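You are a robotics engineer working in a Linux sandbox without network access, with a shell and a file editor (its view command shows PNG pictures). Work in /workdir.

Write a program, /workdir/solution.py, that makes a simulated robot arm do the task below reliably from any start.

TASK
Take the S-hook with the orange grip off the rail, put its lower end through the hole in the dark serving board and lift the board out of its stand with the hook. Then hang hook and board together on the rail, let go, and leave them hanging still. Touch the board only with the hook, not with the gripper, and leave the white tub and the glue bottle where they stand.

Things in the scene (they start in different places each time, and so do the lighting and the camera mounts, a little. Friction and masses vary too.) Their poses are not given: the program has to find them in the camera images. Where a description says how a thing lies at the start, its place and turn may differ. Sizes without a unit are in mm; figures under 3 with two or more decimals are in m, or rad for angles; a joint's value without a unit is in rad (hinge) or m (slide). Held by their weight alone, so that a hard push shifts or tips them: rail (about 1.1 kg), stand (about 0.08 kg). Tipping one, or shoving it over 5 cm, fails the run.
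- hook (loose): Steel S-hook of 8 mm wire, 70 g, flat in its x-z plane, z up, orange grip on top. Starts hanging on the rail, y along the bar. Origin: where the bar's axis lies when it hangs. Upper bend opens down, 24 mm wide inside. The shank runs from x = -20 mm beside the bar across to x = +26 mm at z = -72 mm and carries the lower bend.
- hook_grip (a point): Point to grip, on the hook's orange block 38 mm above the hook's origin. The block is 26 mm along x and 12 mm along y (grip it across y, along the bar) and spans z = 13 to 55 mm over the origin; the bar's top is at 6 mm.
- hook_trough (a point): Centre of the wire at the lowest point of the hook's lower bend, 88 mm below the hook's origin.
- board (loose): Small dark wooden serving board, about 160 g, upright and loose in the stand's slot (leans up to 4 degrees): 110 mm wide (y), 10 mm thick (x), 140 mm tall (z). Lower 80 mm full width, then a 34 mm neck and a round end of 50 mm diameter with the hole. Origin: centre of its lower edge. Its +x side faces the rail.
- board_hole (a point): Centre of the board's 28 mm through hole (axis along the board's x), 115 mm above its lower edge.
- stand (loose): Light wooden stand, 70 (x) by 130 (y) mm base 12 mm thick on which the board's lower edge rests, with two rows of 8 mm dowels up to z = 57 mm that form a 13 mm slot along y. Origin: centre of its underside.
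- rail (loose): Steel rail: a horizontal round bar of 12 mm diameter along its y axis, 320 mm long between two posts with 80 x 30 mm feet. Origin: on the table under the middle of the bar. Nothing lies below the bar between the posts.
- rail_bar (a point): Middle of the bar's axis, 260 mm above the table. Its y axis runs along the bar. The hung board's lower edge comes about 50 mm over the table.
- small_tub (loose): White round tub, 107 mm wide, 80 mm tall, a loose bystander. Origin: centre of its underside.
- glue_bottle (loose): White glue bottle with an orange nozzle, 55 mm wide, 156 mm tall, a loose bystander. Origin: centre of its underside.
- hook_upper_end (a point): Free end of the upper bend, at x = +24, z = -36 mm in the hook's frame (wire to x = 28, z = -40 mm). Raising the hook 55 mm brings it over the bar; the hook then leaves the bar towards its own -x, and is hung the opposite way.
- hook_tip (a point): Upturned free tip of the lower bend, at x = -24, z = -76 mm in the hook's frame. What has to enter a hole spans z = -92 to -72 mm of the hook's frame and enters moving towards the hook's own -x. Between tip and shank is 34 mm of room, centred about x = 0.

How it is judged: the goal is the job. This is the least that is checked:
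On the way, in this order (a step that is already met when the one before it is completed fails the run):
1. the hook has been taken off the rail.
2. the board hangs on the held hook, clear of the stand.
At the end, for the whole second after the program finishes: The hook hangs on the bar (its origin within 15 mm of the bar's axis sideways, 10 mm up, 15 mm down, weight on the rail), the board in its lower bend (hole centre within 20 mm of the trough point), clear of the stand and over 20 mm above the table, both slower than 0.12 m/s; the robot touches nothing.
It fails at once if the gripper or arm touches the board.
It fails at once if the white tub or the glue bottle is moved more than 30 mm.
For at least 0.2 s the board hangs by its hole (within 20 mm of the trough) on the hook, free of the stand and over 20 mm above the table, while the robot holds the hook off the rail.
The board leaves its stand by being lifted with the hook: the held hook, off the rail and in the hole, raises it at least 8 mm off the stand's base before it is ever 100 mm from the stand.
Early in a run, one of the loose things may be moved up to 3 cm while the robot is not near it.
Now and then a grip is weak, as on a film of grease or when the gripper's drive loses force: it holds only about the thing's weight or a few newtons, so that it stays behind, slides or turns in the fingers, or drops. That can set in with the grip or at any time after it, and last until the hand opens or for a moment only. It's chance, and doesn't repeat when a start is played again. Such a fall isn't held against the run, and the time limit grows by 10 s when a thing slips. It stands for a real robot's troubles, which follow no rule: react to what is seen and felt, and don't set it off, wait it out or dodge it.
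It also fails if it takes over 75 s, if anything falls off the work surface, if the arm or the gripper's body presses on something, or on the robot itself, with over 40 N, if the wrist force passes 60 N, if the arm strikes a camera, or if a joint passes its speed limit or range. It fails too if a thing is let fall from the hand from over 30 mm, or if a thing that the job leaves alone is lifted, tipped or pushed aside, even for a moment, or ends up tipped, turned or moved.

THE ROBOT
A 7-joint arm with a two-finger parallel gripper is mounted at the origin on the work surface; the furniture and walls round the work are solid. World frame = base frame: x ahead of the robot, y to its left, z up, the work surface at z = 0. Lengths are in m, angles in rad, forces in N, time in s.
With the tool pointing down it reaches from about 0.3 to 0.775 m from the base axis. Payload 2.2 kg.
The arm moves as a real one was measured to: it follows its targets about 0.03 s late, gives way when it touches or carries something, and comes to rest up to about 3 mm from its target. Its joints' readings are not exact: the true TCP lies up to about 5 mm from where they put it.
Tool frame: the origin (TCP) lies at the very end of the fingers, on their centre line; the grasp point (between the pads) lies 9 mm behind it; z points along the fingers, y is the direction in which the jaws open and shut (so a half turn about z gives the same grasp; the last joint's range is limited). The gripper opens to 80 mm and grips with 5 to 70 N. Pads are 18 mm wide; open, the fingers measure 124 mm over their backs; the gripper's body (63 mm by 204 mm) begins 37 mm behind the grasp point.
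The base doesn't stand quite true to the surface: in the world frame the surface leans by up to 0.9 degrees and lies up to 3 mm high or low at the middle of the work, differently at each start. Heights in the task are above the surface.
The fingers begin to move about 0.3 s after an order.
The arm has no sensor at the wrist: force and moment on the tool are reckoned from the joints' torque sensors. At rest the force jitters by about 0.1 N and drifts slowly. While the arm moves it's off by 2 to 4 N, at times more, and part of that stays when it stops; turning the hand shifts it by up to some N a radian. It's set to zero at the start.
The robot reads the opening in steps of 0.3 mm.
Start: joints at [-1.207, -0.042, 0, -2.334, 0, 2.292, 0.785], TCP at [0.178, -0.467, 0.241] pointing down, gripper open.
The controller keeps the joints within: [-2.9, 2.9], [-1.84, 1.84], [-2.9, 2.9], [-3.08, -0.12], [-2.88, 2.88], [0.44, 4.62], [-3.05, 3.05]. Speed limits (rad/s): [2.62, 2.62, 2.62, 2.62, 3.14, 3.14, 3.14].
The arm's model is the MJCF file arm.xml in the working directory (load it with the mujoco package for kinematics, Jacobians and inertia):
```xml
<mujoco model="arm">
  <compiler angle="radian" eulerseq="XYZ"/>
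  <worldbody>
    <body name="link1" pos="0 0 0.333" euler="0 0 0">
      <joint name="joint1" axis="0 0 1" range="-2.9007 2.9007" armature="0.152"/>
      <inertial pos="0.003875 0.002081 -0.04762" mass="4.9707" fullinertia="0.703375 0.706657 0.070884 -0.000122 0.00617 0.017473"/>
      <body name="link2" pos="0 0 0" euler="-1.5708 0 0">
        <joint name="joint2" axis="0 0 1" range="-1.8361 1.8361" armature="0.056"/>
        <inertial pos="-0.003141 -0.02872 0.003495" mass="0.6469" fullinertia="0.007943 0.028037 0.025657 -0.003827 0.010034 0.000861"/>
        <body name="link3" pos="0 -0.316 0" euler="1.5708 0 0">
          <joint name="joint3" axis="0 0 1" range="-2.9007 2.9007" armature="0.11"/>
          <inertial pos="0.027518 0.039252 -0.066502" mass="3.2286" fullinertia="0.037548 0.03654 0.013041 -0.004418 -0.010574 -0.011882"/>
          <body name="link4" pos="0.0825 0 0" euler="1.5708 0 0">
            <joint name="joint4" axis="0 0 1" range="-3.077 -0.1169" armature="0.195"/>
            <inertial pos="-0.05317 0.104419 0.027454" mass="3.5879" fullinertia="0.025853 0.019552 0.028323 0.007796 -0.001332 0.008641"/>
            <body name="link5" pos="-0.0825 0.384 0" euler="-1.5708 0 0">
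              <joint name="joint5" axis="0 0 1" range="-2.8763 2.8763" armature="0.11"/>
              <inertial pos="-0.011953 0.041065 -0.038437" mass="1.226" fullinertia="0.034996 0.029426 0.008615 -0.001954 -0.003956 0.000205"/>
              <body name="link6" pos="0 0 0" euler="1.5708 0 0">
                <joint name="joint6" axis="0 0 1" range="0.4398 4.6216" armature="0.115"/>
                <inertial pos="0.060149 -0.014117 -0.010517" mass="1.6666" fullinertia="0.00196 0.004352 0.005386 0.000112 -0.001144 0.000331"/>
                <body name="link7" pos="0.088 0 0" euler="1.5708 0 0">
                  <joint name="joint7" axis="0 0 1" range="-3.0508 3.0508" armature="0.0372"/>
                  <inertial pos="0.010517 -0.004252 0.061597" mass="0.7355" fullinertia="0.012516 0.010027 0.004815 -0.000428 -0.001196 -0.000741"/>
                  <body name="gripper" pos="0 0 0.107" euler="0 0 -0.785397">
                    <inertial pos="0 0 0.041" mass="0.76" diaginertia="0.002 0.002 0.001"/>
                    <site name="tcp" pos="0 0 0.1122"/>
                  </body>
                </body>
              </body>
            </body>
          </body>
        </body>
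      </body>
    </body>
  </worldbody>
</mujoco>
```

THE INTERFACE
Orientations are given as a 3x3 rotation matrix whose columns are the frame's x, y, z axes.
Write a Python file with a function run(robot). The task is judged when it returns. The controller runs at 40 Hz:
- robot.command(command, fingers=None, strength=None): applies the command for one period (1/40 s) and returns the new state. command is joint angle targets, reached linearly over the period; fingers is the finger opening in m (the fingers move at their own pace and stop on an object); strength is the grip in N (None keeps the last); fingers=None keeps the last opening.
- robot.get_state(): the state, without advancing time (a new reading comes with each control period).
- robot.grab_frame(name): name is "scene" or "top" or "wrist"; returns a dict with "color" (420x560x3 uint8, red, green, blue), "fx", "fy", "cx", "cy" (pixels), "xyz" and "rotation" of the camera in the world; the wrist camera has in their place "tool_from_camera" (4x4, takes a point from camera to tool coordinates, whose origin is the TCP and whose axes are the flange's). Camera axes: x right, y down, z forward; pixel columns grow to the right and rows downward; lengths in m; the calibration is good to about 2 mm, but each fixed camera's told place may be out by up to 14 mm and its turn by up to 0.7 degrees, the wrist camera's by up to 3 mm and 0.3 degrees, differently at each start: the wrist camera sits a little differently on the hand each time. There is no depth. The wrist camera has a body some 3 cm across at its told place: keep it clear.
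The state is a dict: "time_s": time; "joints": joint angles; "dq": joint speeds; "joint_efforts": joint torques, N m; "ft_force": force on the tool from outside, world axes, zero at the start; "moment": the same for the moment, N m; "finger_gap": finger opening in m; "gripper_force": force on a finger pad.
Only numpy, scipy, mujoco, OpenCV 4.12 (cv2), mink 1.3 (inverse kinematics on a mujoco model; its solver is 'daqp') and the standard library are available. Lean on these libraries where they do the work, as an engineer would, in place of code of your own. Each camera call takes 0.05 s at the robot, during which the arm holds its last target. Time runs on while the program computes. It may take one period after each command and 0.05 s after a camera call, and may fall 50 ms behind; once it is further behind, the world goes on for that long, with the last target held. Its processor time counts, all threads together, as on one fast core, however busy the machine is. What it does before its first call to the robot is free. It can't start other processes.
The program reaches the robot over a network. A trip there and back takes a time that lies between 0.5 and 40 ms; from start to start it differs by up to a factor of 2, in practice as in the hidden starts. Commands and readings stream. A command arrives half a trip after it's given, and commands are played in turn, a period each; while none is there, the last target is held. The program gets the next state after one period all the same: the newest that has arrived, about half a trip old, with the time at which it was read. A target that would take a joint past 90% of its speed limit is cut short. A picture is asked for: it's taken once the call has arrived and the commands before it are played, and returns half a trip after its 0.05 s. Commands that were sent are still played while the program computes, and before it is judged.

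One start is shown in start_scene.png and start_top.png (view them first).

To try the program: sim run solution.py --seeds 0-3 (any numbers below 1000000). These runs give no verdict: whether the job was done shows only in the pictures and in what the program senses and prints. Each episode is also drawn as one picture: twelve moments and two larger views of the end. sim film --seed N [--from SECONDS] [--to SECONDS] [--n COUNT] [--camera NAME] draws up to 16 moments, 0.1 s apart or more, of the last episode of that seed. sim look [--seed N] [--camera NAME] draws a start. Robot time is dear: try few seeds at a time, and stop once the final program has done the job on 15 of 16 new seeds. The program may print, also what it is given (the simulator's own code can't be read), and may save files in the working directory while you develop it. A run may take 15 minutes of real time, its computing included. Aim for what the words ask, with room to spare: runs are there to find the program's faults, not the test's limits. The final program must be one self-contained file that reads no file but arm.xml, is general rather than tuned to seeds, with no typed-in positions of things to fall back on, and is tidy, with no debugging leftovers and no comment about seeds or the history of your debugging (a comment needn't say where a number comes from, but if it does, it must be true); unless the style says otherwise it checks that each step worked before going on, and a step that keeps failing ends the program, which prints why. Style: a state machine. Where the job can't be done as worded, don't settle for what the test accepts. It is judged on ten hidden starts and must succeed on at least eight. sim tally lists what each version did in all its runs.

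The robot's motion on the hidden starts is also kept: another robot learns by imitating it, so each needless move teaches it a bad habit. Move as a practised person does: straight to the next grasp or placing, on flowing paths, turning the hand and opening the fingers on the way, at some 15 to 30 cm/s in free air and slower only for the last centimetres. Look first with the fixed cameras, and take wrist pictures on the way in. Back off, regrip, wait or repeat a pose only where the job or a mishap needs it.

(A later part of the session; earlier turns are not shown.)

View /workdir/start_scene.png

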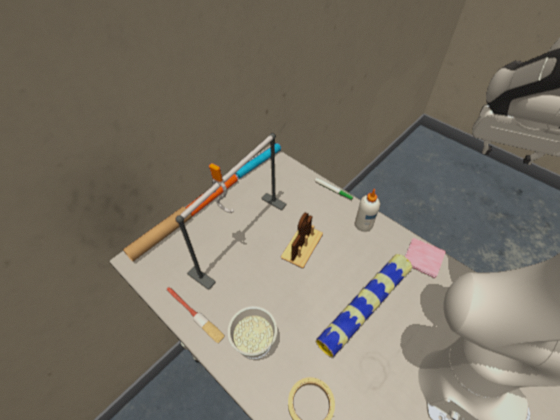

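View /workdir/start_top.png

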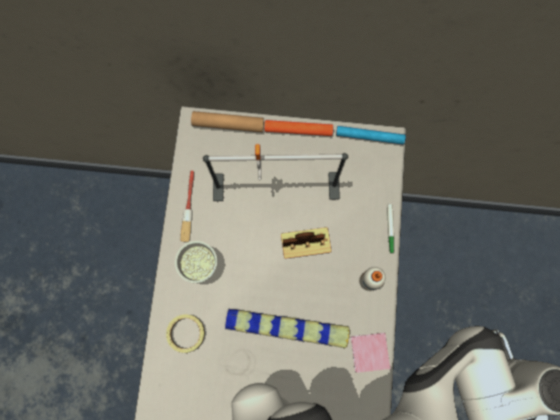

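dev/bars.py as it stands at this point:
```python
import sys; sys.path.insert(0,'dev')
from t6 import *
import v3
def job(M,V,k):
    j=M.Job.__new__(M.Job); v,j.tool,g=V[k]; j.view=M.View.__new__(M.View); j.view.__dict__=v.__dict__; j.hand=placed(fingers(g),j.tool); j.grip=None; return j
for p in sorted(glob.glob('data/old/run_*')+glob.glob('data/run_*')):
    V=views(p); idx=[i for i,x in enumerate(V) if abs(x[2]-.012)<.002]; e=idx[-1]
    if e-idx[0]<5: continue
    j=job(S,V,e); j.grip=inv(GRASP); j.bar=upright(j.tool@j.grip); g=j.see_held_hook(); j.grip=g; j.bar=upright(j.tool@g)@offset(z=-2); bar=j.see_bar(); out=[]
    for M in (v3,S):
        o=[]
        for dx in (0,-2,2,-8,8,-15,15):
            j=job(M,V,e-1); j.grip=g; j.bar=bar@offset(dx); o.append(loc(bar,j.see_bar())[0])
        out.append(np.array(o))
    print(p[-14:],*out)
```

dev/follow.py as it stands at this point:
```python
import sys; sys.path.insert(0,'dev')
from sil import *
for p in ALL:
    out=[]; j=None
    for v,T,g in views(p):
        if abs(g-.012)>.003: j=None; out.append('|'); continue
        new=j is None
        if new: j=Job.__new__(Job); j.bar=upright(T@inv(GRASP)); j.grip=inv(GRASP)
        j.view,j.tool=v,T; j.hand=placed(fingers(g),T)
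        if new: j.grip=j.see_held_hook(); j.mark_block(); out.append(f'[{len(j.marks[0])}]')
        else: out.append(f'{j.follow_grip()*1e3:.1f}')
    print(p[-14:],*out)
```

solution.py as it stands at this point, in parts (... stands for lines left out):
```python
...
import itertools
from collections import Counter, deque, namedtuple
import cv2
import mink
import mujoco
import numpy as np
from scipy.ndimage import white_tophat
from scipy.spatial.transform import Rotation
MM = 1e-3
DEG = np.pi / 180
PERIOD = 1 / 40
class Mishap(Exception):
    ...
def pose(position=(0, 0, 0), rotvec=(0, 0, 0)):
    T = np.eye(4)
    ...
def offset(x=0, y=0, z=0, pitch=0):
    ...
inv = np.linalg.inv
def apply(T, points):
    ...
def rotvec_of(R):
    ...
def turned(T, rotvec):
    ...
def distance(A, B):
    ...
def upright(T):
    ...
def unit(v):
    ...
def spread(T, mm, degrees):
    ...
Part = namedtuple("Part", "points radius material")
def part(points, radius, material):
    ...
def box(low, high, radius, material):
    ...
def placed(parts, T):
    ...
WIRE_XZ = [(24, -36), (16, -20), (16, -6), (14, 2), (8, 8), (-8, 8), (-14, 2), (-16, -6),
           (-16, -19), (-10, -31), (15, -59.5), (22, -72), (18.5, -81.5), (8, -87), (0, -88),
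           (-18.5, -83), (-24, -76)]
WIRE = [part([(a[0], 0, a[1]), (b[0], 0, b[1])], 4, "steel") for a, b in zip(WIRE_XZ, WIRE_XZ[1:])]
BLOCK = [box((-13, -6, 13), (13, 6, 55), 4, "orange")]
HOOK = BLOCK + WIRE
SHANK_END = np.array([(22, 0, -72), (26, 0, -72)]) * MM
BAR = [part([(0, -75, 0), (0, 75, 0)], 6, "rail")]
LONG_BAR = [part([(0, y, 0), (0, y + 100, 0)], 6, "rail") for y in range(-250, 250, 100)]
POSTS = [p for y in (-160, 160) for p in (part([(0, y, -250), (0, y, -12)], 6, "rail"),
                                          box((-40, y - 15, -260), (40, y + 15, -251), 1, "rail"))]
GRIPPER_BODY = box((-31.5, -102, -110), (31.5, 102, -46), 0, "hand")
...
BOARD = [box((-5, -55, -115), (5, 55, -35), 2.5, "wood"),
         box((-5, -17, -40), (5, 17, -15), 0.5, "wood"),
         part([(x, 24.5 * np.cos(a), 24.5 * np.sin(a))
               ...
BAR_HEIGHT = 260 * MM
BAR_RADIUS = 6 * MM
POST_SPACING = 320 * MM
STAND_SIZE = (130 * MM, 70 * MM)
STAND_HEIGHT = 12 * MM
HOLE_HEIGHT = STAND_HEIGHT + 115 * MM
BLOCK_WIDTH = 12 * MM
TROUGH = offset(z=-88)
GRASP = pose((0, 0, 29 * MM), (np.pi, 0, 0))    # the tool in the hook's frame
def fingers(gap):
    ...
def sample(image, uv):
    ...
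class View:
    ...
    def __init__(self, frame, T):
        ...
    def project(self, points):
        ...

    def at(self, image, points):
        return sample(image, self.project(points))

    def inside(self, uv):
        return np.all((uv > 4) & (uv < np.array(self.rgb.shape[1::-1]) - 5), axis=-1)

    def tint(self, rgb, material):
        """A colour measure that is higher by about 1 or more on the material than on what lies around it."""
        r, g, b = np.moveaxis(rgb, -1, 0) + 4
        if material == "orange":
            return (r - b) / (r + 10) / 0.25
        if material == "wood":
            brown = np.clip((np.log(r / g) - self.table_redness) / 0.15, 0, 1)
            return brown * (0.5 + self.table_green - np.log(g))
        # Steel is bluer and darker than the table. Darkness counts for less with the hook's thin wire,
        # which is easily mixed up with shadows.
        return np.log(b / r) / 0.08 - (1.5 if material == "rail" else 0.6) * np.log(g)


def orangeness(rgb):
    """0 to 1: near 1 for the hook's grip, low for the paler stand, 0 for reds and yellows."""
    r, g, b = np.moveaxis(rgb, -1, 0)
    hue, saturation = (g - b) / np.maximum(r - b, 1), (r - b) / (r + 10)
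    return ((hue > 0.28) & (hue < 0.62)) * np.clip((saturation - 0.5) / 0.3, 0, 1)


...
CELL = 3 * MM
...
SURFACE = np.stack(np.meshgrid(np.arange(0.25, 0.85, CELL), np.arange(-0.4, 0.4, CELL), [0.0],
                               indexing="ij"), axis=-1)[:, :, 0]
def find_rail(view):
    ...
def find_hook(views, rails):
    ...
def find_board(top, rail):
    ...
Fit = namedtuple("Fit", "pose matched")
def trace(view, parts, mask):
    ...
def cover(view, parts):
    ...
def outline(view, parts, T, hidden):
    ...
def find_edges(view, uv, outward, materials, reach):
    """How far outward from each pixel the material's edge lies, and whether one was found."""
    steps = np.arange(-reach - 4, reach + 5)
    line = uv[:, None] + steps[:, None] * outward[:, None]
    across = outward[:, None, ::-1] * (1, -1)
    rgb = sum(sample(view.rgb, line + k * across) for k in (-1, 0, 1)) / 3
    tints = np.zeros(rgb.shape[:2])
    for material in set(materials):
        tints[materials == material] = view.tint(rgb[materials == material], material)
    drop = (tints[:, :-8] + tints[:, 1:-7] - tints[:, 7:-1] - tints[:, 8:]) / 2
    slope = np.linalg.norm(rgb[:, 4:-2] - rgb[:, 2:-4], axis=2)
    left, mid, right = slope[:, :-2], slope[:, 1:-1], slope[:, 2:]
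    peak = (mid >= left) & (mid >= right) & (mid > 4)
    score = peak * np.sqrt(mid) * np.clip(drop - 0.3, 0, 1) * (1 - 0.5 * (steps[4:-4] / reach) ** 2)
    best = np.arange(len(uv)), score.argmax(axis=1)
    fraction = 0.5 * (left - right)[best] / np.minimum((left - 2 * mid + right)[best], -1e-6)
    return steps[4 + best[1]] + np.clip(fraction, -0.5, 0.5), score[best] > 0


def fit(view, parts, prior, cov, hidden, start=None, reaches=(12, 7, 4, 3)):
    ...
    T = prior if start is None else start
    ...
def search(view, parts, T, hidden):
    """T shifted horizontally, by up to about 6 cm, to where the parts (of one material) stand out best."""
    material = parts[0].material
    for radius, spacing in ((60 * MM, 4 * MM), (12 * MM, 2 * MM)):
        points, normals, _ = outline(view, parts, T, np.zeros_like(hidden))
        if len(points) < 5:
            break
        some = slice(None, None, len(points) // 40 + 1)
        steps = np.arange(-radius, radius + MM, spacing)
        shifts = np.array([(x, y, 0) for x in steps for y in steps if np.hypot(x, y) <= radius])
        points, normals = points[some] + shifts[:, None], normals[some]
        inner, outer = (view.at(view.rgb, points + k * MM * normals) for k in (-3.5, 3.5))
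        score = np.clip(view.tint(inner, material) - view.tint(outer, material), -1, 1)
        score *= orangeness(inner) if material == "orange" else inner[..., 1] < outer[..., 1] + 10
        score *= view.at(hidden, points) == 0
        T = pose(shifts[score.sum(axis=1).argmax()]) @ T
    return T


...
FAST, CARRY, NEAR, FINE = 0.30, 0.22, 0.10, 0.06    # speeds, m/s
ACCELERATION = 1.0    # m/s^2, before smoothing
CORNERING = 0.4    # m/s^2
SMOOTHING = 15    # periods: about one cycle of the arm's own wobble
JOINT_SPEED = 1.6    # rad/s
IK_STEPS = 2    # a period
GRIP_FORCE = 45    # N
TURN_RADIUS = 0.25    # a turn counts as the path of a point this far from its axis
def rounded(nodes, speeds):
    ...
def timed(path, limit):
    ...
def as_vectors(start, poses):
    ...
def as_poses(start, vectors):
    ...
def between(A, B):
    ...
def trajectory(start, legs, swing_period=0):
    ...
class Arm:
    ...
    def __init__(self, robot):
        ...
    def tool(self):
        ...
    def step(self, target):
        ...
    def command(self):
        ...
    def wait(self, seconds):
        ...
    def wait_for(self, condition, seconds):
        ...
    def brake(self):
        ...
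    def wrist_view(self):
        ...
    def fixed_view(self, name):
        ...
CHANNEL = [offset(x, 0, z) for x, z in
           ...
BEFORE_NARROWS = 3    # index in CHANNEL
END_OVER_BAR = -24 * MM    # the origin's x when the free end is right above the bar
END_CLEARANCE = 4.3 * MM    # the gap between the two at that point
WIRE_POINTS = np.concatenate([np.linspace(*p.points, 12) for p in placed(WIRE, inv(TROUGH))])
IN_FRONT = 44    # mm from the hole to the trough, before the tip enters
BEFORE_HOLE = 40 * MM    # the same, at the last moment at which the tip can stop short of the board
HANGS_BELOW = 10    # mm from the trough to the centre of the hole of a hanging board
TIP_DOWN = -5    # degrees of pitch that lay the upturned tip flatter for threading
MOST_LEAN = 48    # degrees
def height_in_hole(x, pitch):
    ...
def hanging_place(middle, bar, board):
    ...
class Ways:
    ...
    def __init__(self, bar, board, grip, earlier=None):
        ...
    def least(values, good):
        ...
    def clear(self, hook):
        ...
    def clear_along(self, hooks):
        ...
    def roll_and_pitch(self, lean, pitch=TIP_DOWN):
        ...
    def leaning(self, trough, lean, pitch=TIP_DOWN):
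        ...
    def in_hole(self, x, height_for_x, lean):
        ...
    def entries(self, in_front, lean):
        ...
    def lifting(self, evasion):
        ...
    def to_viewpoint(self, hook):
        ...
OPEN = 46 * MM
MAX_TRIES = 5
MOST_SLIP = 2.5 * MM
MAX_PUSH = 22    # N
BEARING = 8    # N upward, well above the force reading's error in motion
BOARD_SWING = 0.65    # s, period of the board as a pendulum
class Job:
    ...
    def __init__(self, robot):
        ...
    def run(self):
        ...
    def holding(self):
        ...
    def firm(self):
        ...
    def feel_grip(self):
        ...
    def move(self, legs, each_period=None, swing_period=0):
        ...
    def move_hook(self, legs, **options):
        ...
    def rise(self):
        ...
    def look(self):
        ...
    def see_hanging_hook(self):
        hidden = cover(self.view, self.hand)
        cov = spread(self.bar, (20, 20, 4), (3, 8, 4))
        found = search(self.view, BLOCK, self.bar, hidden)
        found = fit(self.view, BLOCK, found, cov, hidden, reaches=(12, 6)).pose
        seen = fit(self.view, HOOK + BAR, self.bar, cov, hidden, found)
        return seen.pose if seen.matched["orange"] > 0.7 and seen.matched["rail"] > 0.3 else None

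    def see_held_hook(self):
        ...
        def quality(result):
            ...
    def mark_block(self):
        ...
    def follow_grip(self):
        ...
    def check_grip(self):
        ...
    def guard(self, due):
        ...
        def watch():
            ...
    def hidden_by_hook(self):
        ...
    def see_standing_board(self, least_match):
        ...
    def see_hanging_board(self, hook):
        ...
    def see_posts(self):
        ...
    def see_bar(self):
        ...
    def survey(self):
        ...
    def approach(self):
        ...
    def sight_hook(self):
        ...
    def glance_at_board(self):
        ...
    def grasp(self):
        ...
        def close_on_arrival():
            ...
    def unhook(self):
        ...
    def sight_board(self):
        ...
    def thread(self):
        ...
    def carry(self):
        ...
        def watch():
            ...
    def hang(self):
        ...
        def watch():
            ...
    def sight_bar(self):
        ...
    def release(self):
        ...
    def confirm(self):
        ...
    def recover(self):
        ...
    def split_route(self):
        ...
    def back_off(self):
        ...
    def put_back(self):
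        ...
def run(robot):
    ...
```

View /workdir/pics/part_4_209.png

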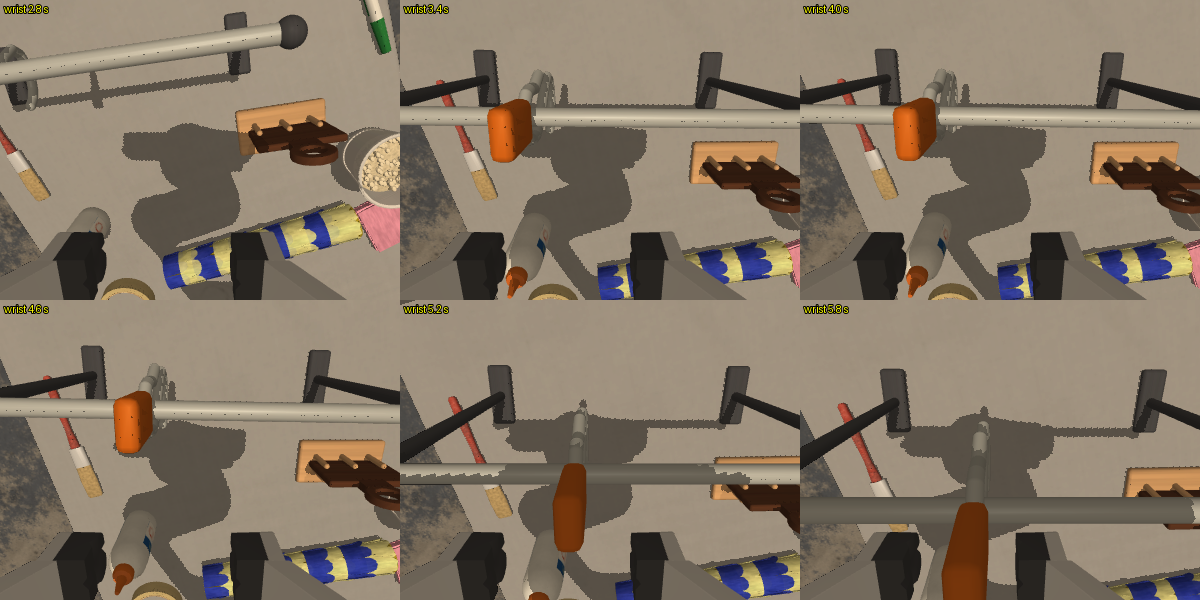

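```bash
cd /workdir && python - <<'E'
s=open('solution.py').read()
def rep(a,b,n=1):
    global s
    assert s.count(a)==n,(a,s.count(a)); s=s.replace(a,b)
a=s.index('    def tint(self'); b=s.index('def orangeness')
s=s[:a]+'''    def tints(self, rgb, material):
        """Colour measures, along a new first axis, of which at least one is higher by about 1 or more
        on the material than on what lies around it."""
        r, g, b = np.moveaxis(rgb, -1, 0) + 4
        if material == "orange":
            return np.array([(r - b) / (r + 10) / 0.25])
        if material == "wood":
            brown = np.clip((np.log(r / g) - self.table_redness) / 0.15, 0, 1)
            return np.array([brown * (0.5 + self.table_green - np.log(g))])
        # Steel is bluer than the table, and often darker. Darkness counts for less with the hook's
        # thin wire, which is easily mixed up with shadows.
        bluish = np.log(b / r) / 0.08
        return np.array([bluish, bluish - (1.5 if material == "rail" else 0.6) * np.log(g)])


'''+s[b:]
rep('''    tints = np.zeros(rgb.shape[:2])
    for material in set(materials):
        tints[materials == material] = view.tint(rgb[materials == material], material)
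    drop = (tints[:, :-8] + tints[:, 1:-7] - tints[:, 7:-1] - tints[:, 8:]) / 2
''','''    drop = np.zeros((len(uv), len(steps) - 8))
    for material in set(materials):
        t = view.tints(rgb[materials == material], material)
        drop[materials == material] = (t[..., :-8] + t[..., 1:-7] - t[..., 7:-1] - t[..., 8:]).max(axis=0) / 2
''')
rep('''np.clip(view.tint(inner, material) - view.tint(outer, material), -1, 1)''','''np.clip((view.tints(inner, material) - view.tints(outer, material))[-1], -1, 1)''')
rep('''        return seen.pose if seen.matched["orange"] > 0.7 and seen.matched["rail"] > 0.3 else None''',
'''        return seen.pose if seen.matched["orange"] > 0.7 and seen.matched["rail"] + seen.matched["steel"] > 0.3 else None''')
rep('''        return seen.pose if seen.matched["orange"] > 0.7 and seen.matched["rail"] + seen.matched["steel"] > 0.3 else None''',
'''        metal = max(seen.matched["rail"], seen.matched["steel"])
        return seen.pose if seen.matched["orange"] > 0.7 and metal > 0.2 else None''')
open('solution.py','w').write(s)
E
sed -i 's/^import v3/import v4 as v3/' dev/bars.py; python dev/bars.py; python dev/follow.py | grep -v '^[0-9_]*.pkl | \[[0-9]*\] \(0.0 \)*| |$'; sim run dev/rec.py --seeds 209
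```

```text
16004_1387.pkl [  0.8   0.8   0.8   0.8   0.8 -15.    0.8] [  0.8   0.8   0.8   0.8   0.8 -15.    0.8]
16115_1472.pkl [1.9 1.9 1.9 1.9 1.9 1.9 1.9] [1.9 1.9 1.9 1.9 1.9 1.9 1.9]
16118_1475.pkl [  1.9   1.9   1.9   1.8   1.9 -15.    1.9] [  1.9  -2.    1.9  -8.    1.9 -15.    1.9]
16118_1478.pkl [  0.6   0.6   0.6  -8.    0.6 -15.   15. ] [  0.6   0.6   0.6  -8.    0.6 -15.   15. ]
16121_1470.pkl [1.2 1.2 1.2 1.3 1.2 1.3 1.3] [1.1 1.  1.  1.1 1.1 1.1 1.1]
16165_1505.pkl [ 1.2  1.2  1.2  1.2  1.2  1.2 15. ] [ 1.2  1.2  1.2  1.2  1.2  1.2 15. ]
16171_1508.pkl [  1.8   1.8   1.8   1.8   1.8 -15.    1.8] [1.8 1.8 1.8 1.8 1.8 1.8 1.8]
16585_1642.pkl [ 1.1  1.1  1.2  1.1  1.2  1.1 15. ] [ 1.1  1.1  1.1  1.1  1.1  1.1 15. ]
16587_1643.pkl [  1.6   1.6   1.6  -8.    1.5 -15.    1.5] [  1.2   1.2   1.2   1.2   1.2 -15.    1.2]
16639_1693.pkl [  1.6   1.7   1.7  -8.    8.  -15.   15. ] [  1.5   1.5   1.5  -8.    8.  -15.   15. ]
16710_1736.pkl [  1.9   1.9   1.9   1.9   1.9 -15.    1.9] [1.9 1.9 1.9 1.9 1.9 1.9 1.9]
16772_1755.pkl [1.6 1.6 1.6 1.6 1.6 1.6 1.6] [1.6 1.6 1.6 1.6 1.6 1.6 1.6]
17165_2014.pkl [1.5 1.4 1.5 1.5 1.5 1.4 1.5] [1.4 1.4 1.4 1.4 1.4 1.4 1.4]
17187_2015.pkl [0.9 0.9 0.9 0.9 0.9 0.9 0.9] [0.9 0.9 0.9 0.9 0.9 0.9 0.9]
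17377_2159.pkl [ 1.2  1.2  1.2  1.2  8.   1.2 15. ] [ 1.2  1.2  1.2  1.2  8.   1.2 15. ]
17379_2160.pkl [1.5 1.5 1.5 1.5 1.5 1.5 1.5] [1.5 1.5 1.5 1.5 1.5 1.5 1.5]
17381_2158.pkl [ 0.9  0.9  0.9  0.9  0.9  0.9 15. ] [ 0.9  0.9  0.9  0.9  0.9  0.9 15. ]
17457_2259.pkl [1.4 1.4 1.4 1.4 1.4 1.4 1.4] [1.4 1.4 1.4 1.4 1.4 1.4 1.4]
18203_2896.pkl [0.7 0.7 0.7 0.7 0.7 0.7 0.7] [0.7 0.7 0.7 0.7 0.7 0.7 0.7]
18615_3226.pkl [1.5 1.5 1.5 1.5 1.5 1.5 1.5] [1.5 1.5 1.6 1.6 1.6 1.5 1.6]
18616_3225.pkl [1.4 1.4 1.4 1.4 1.4 0.9 1.4] [1.4 1.4 1.4 1.4 1.4 1.4 1.4]
18942_3568.pkl [0.7 0.7 0.7 0.7 0.7 0.7 0.7] [0.7 0.7 0.7 0.7 0.7 0.7 0.7]
19182_3672.pkl [ 2.1  2.1  2.1  2.1  2.1  2.1 15. ] [ 2.2  2.2  2.2  2.2  2.2  2.2 15. ]
19254_3717.pkl [3.5 3.5 3.5 3.5 3.5 3.5 3.5] [3.5 3.5 3.5 3.5 3.5 3.5 3.5]
19505_3891.pkl [  3.7   3.7   3.7  -8.    3.7 -15.    3.7] [  3.7   3.7   3.7   3.7   3.7 -15.   15. ]
17006_1908.pkl | [39] 33.4 | [42] | [40] | [41] 0.0 0.0 0.0 0.0 0.0 0.0 | |
16639_1693.pkl | [38] 0.0 0.9 1.5 1.7 1.8 | |
16710_1736.pkl | [39] 0.0 16.2 16.6 16.8 16.7 | [41] 0.0 0.0 0.0 0.0 0.0 | |
16772_1755.pkl | [38] 0.0 0.0 24.4 24.9 25.3 25.5 | [40] 0.0 0.0 0.0 0.0 0.0 | |
17187_2015.pkl | [38] 0.0 | [40] 0.0 0.0 5.4 5.5 5.3 5.5 | [40] 0.0 0.0 0.0 0.0 0.0 | |
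17379_2160.pkl | [40] 0.0 0.0 0.0 0.0 0.0 | | |
17457_2259.pkl | [39] 0.0 3.9 | [40] 0.0 0.0 0.0 0.0 0.0 0.0 | [40] 0.0 0.0 0.0 0.0 0.0 | |
18506_3109.pkl | [40] 0.0 0.0
19182_3672.pkl | [40] 0.0 0.0 0.0 0.0 0.0 10.3 11.6 11.3 11.7 | |
19254_3717.pkl | [40] 0.0 4.1 4.5 4.7 4.9 4.8 11.0 11.0 11.4 | [42] 0.0 4.6 5.0 5.2 5.0 | [40] 0.0 0.0 0.0 0.0 0.0 0.0 0.0 0.0 0.0 0.0 | |
19505_3891.pkl | [40] 0.0 0.0 0.0 0.0 0.0 0.0 6.6 | |
seed 209: ran (18.6 s, 0.18 s of it while the program computed)
  peaks (forces smoothed over 0.04 s; joint_speed as a share of its limit): {'wrist_N': 3.21, 'joint_speed': 0.25}
  printed:
    0.00 survey
    0.00 approach
    3.23 sight_hook
       3.27 see_hanging_hook [10.1  8.8  0.1] [-0.2  1.8 -0.7] {'level': 0.66, 'orange': 1.0, 'rail': 0.44, 'steel': 0.6} 2 0.046
       3.27 see_posts [10.2  8.8  1.4] [-0.  -0.1 -0.7] {'level': 1.0, 'rail': 0.94} 1 0.036
       3.27 see_standing_board [ 3.  13.6  0.7] [ 0.1  0.3 -0. ] {'level': 0.9, 'wood': 0.92} 1 0.031
    3.27 grasp
       5.03 see_held_hook [-0.5  0.3  2.5] [-0.3  0.4 -0.1] {'level': 0.73, 'orange': 0.97, 'steel': 0.41} 2 0.043
       5.03 see_bar [ 0.4  0.  -0. ] [0.  0.  0.1] {'level': 0.81, 'rail': 0.79} 1 0.016
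       5.03 see_standing_board None {'level': 0.77, 'wood': 0.37} 1 0.023
    5.03 unhook
    8.52 sight_board
       8.57 see_standing_board [ 0.1 -1.   1.5] [-0.3 -0.2  0.1] {'level': 0.89, 'wood': 0.81} 1 0.030
    8.57 thread
       10.67 see_hanging_board [ -1.5  -0.5 -11.2] [-0.1 -0.9  0. ] {'level': 0.89, 'wood': 0.91} 1 0.023
    10.67 carry
    13.79 hang
       13.84 see_hanging_board [ -1.8  -0.6 -11.2] [-0.2  2.1  0.1] {'level': 0.98, 'wood': 0.99} 1 0.012
       13.84 see_bar [ 0.3  0.  -0. ] [0.  0.  0.1] {'level': 0.81, 'rail': 0.79} 1 0.004
    15.65 sight_bar
       15.70 see_bar [ 0.1 -0.  -0. ] [ 0.  0. -0.] {'level': 0.81, 'rail': 0.79} 1 0.010
    15.70 release
    17.10 confirm
       17.15 see_hanging_hook [-0.3  0.2 -2.4] [ 0.1 -2.  -0.1] {'level': 0.62, 'orange': 0.96, 'rail': 0.52, 'steel': 0.7} 2 0.044
       17.15 see_hanging_board [-2.1 -0.1 -9.3] [0.2 1.3 0.4] {'level': 0.96, 'wood': 0.96} 1 0.012
       17.30 see_hanging_hook [-0.3  0.2 -2. ] [ 0.1 -2.3 -0. ] {'level': 0.6, 'orange': 0.96, 'rail': 0.48, 'steel': 0.64} 2 0.036
       17.30 see_hanging_board [-1.4 -0.1 -9.6] [0.2 0.6 0.2] {'level': 0.94, 'wood': 0.95} 1 0.024
    17.3 s: hook and board hang still on the rail
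    /workdir/data/run_19815_4272.pkl
seed 209 drawn, picture: /workdir/pics/film_78_209.png
1 run
```

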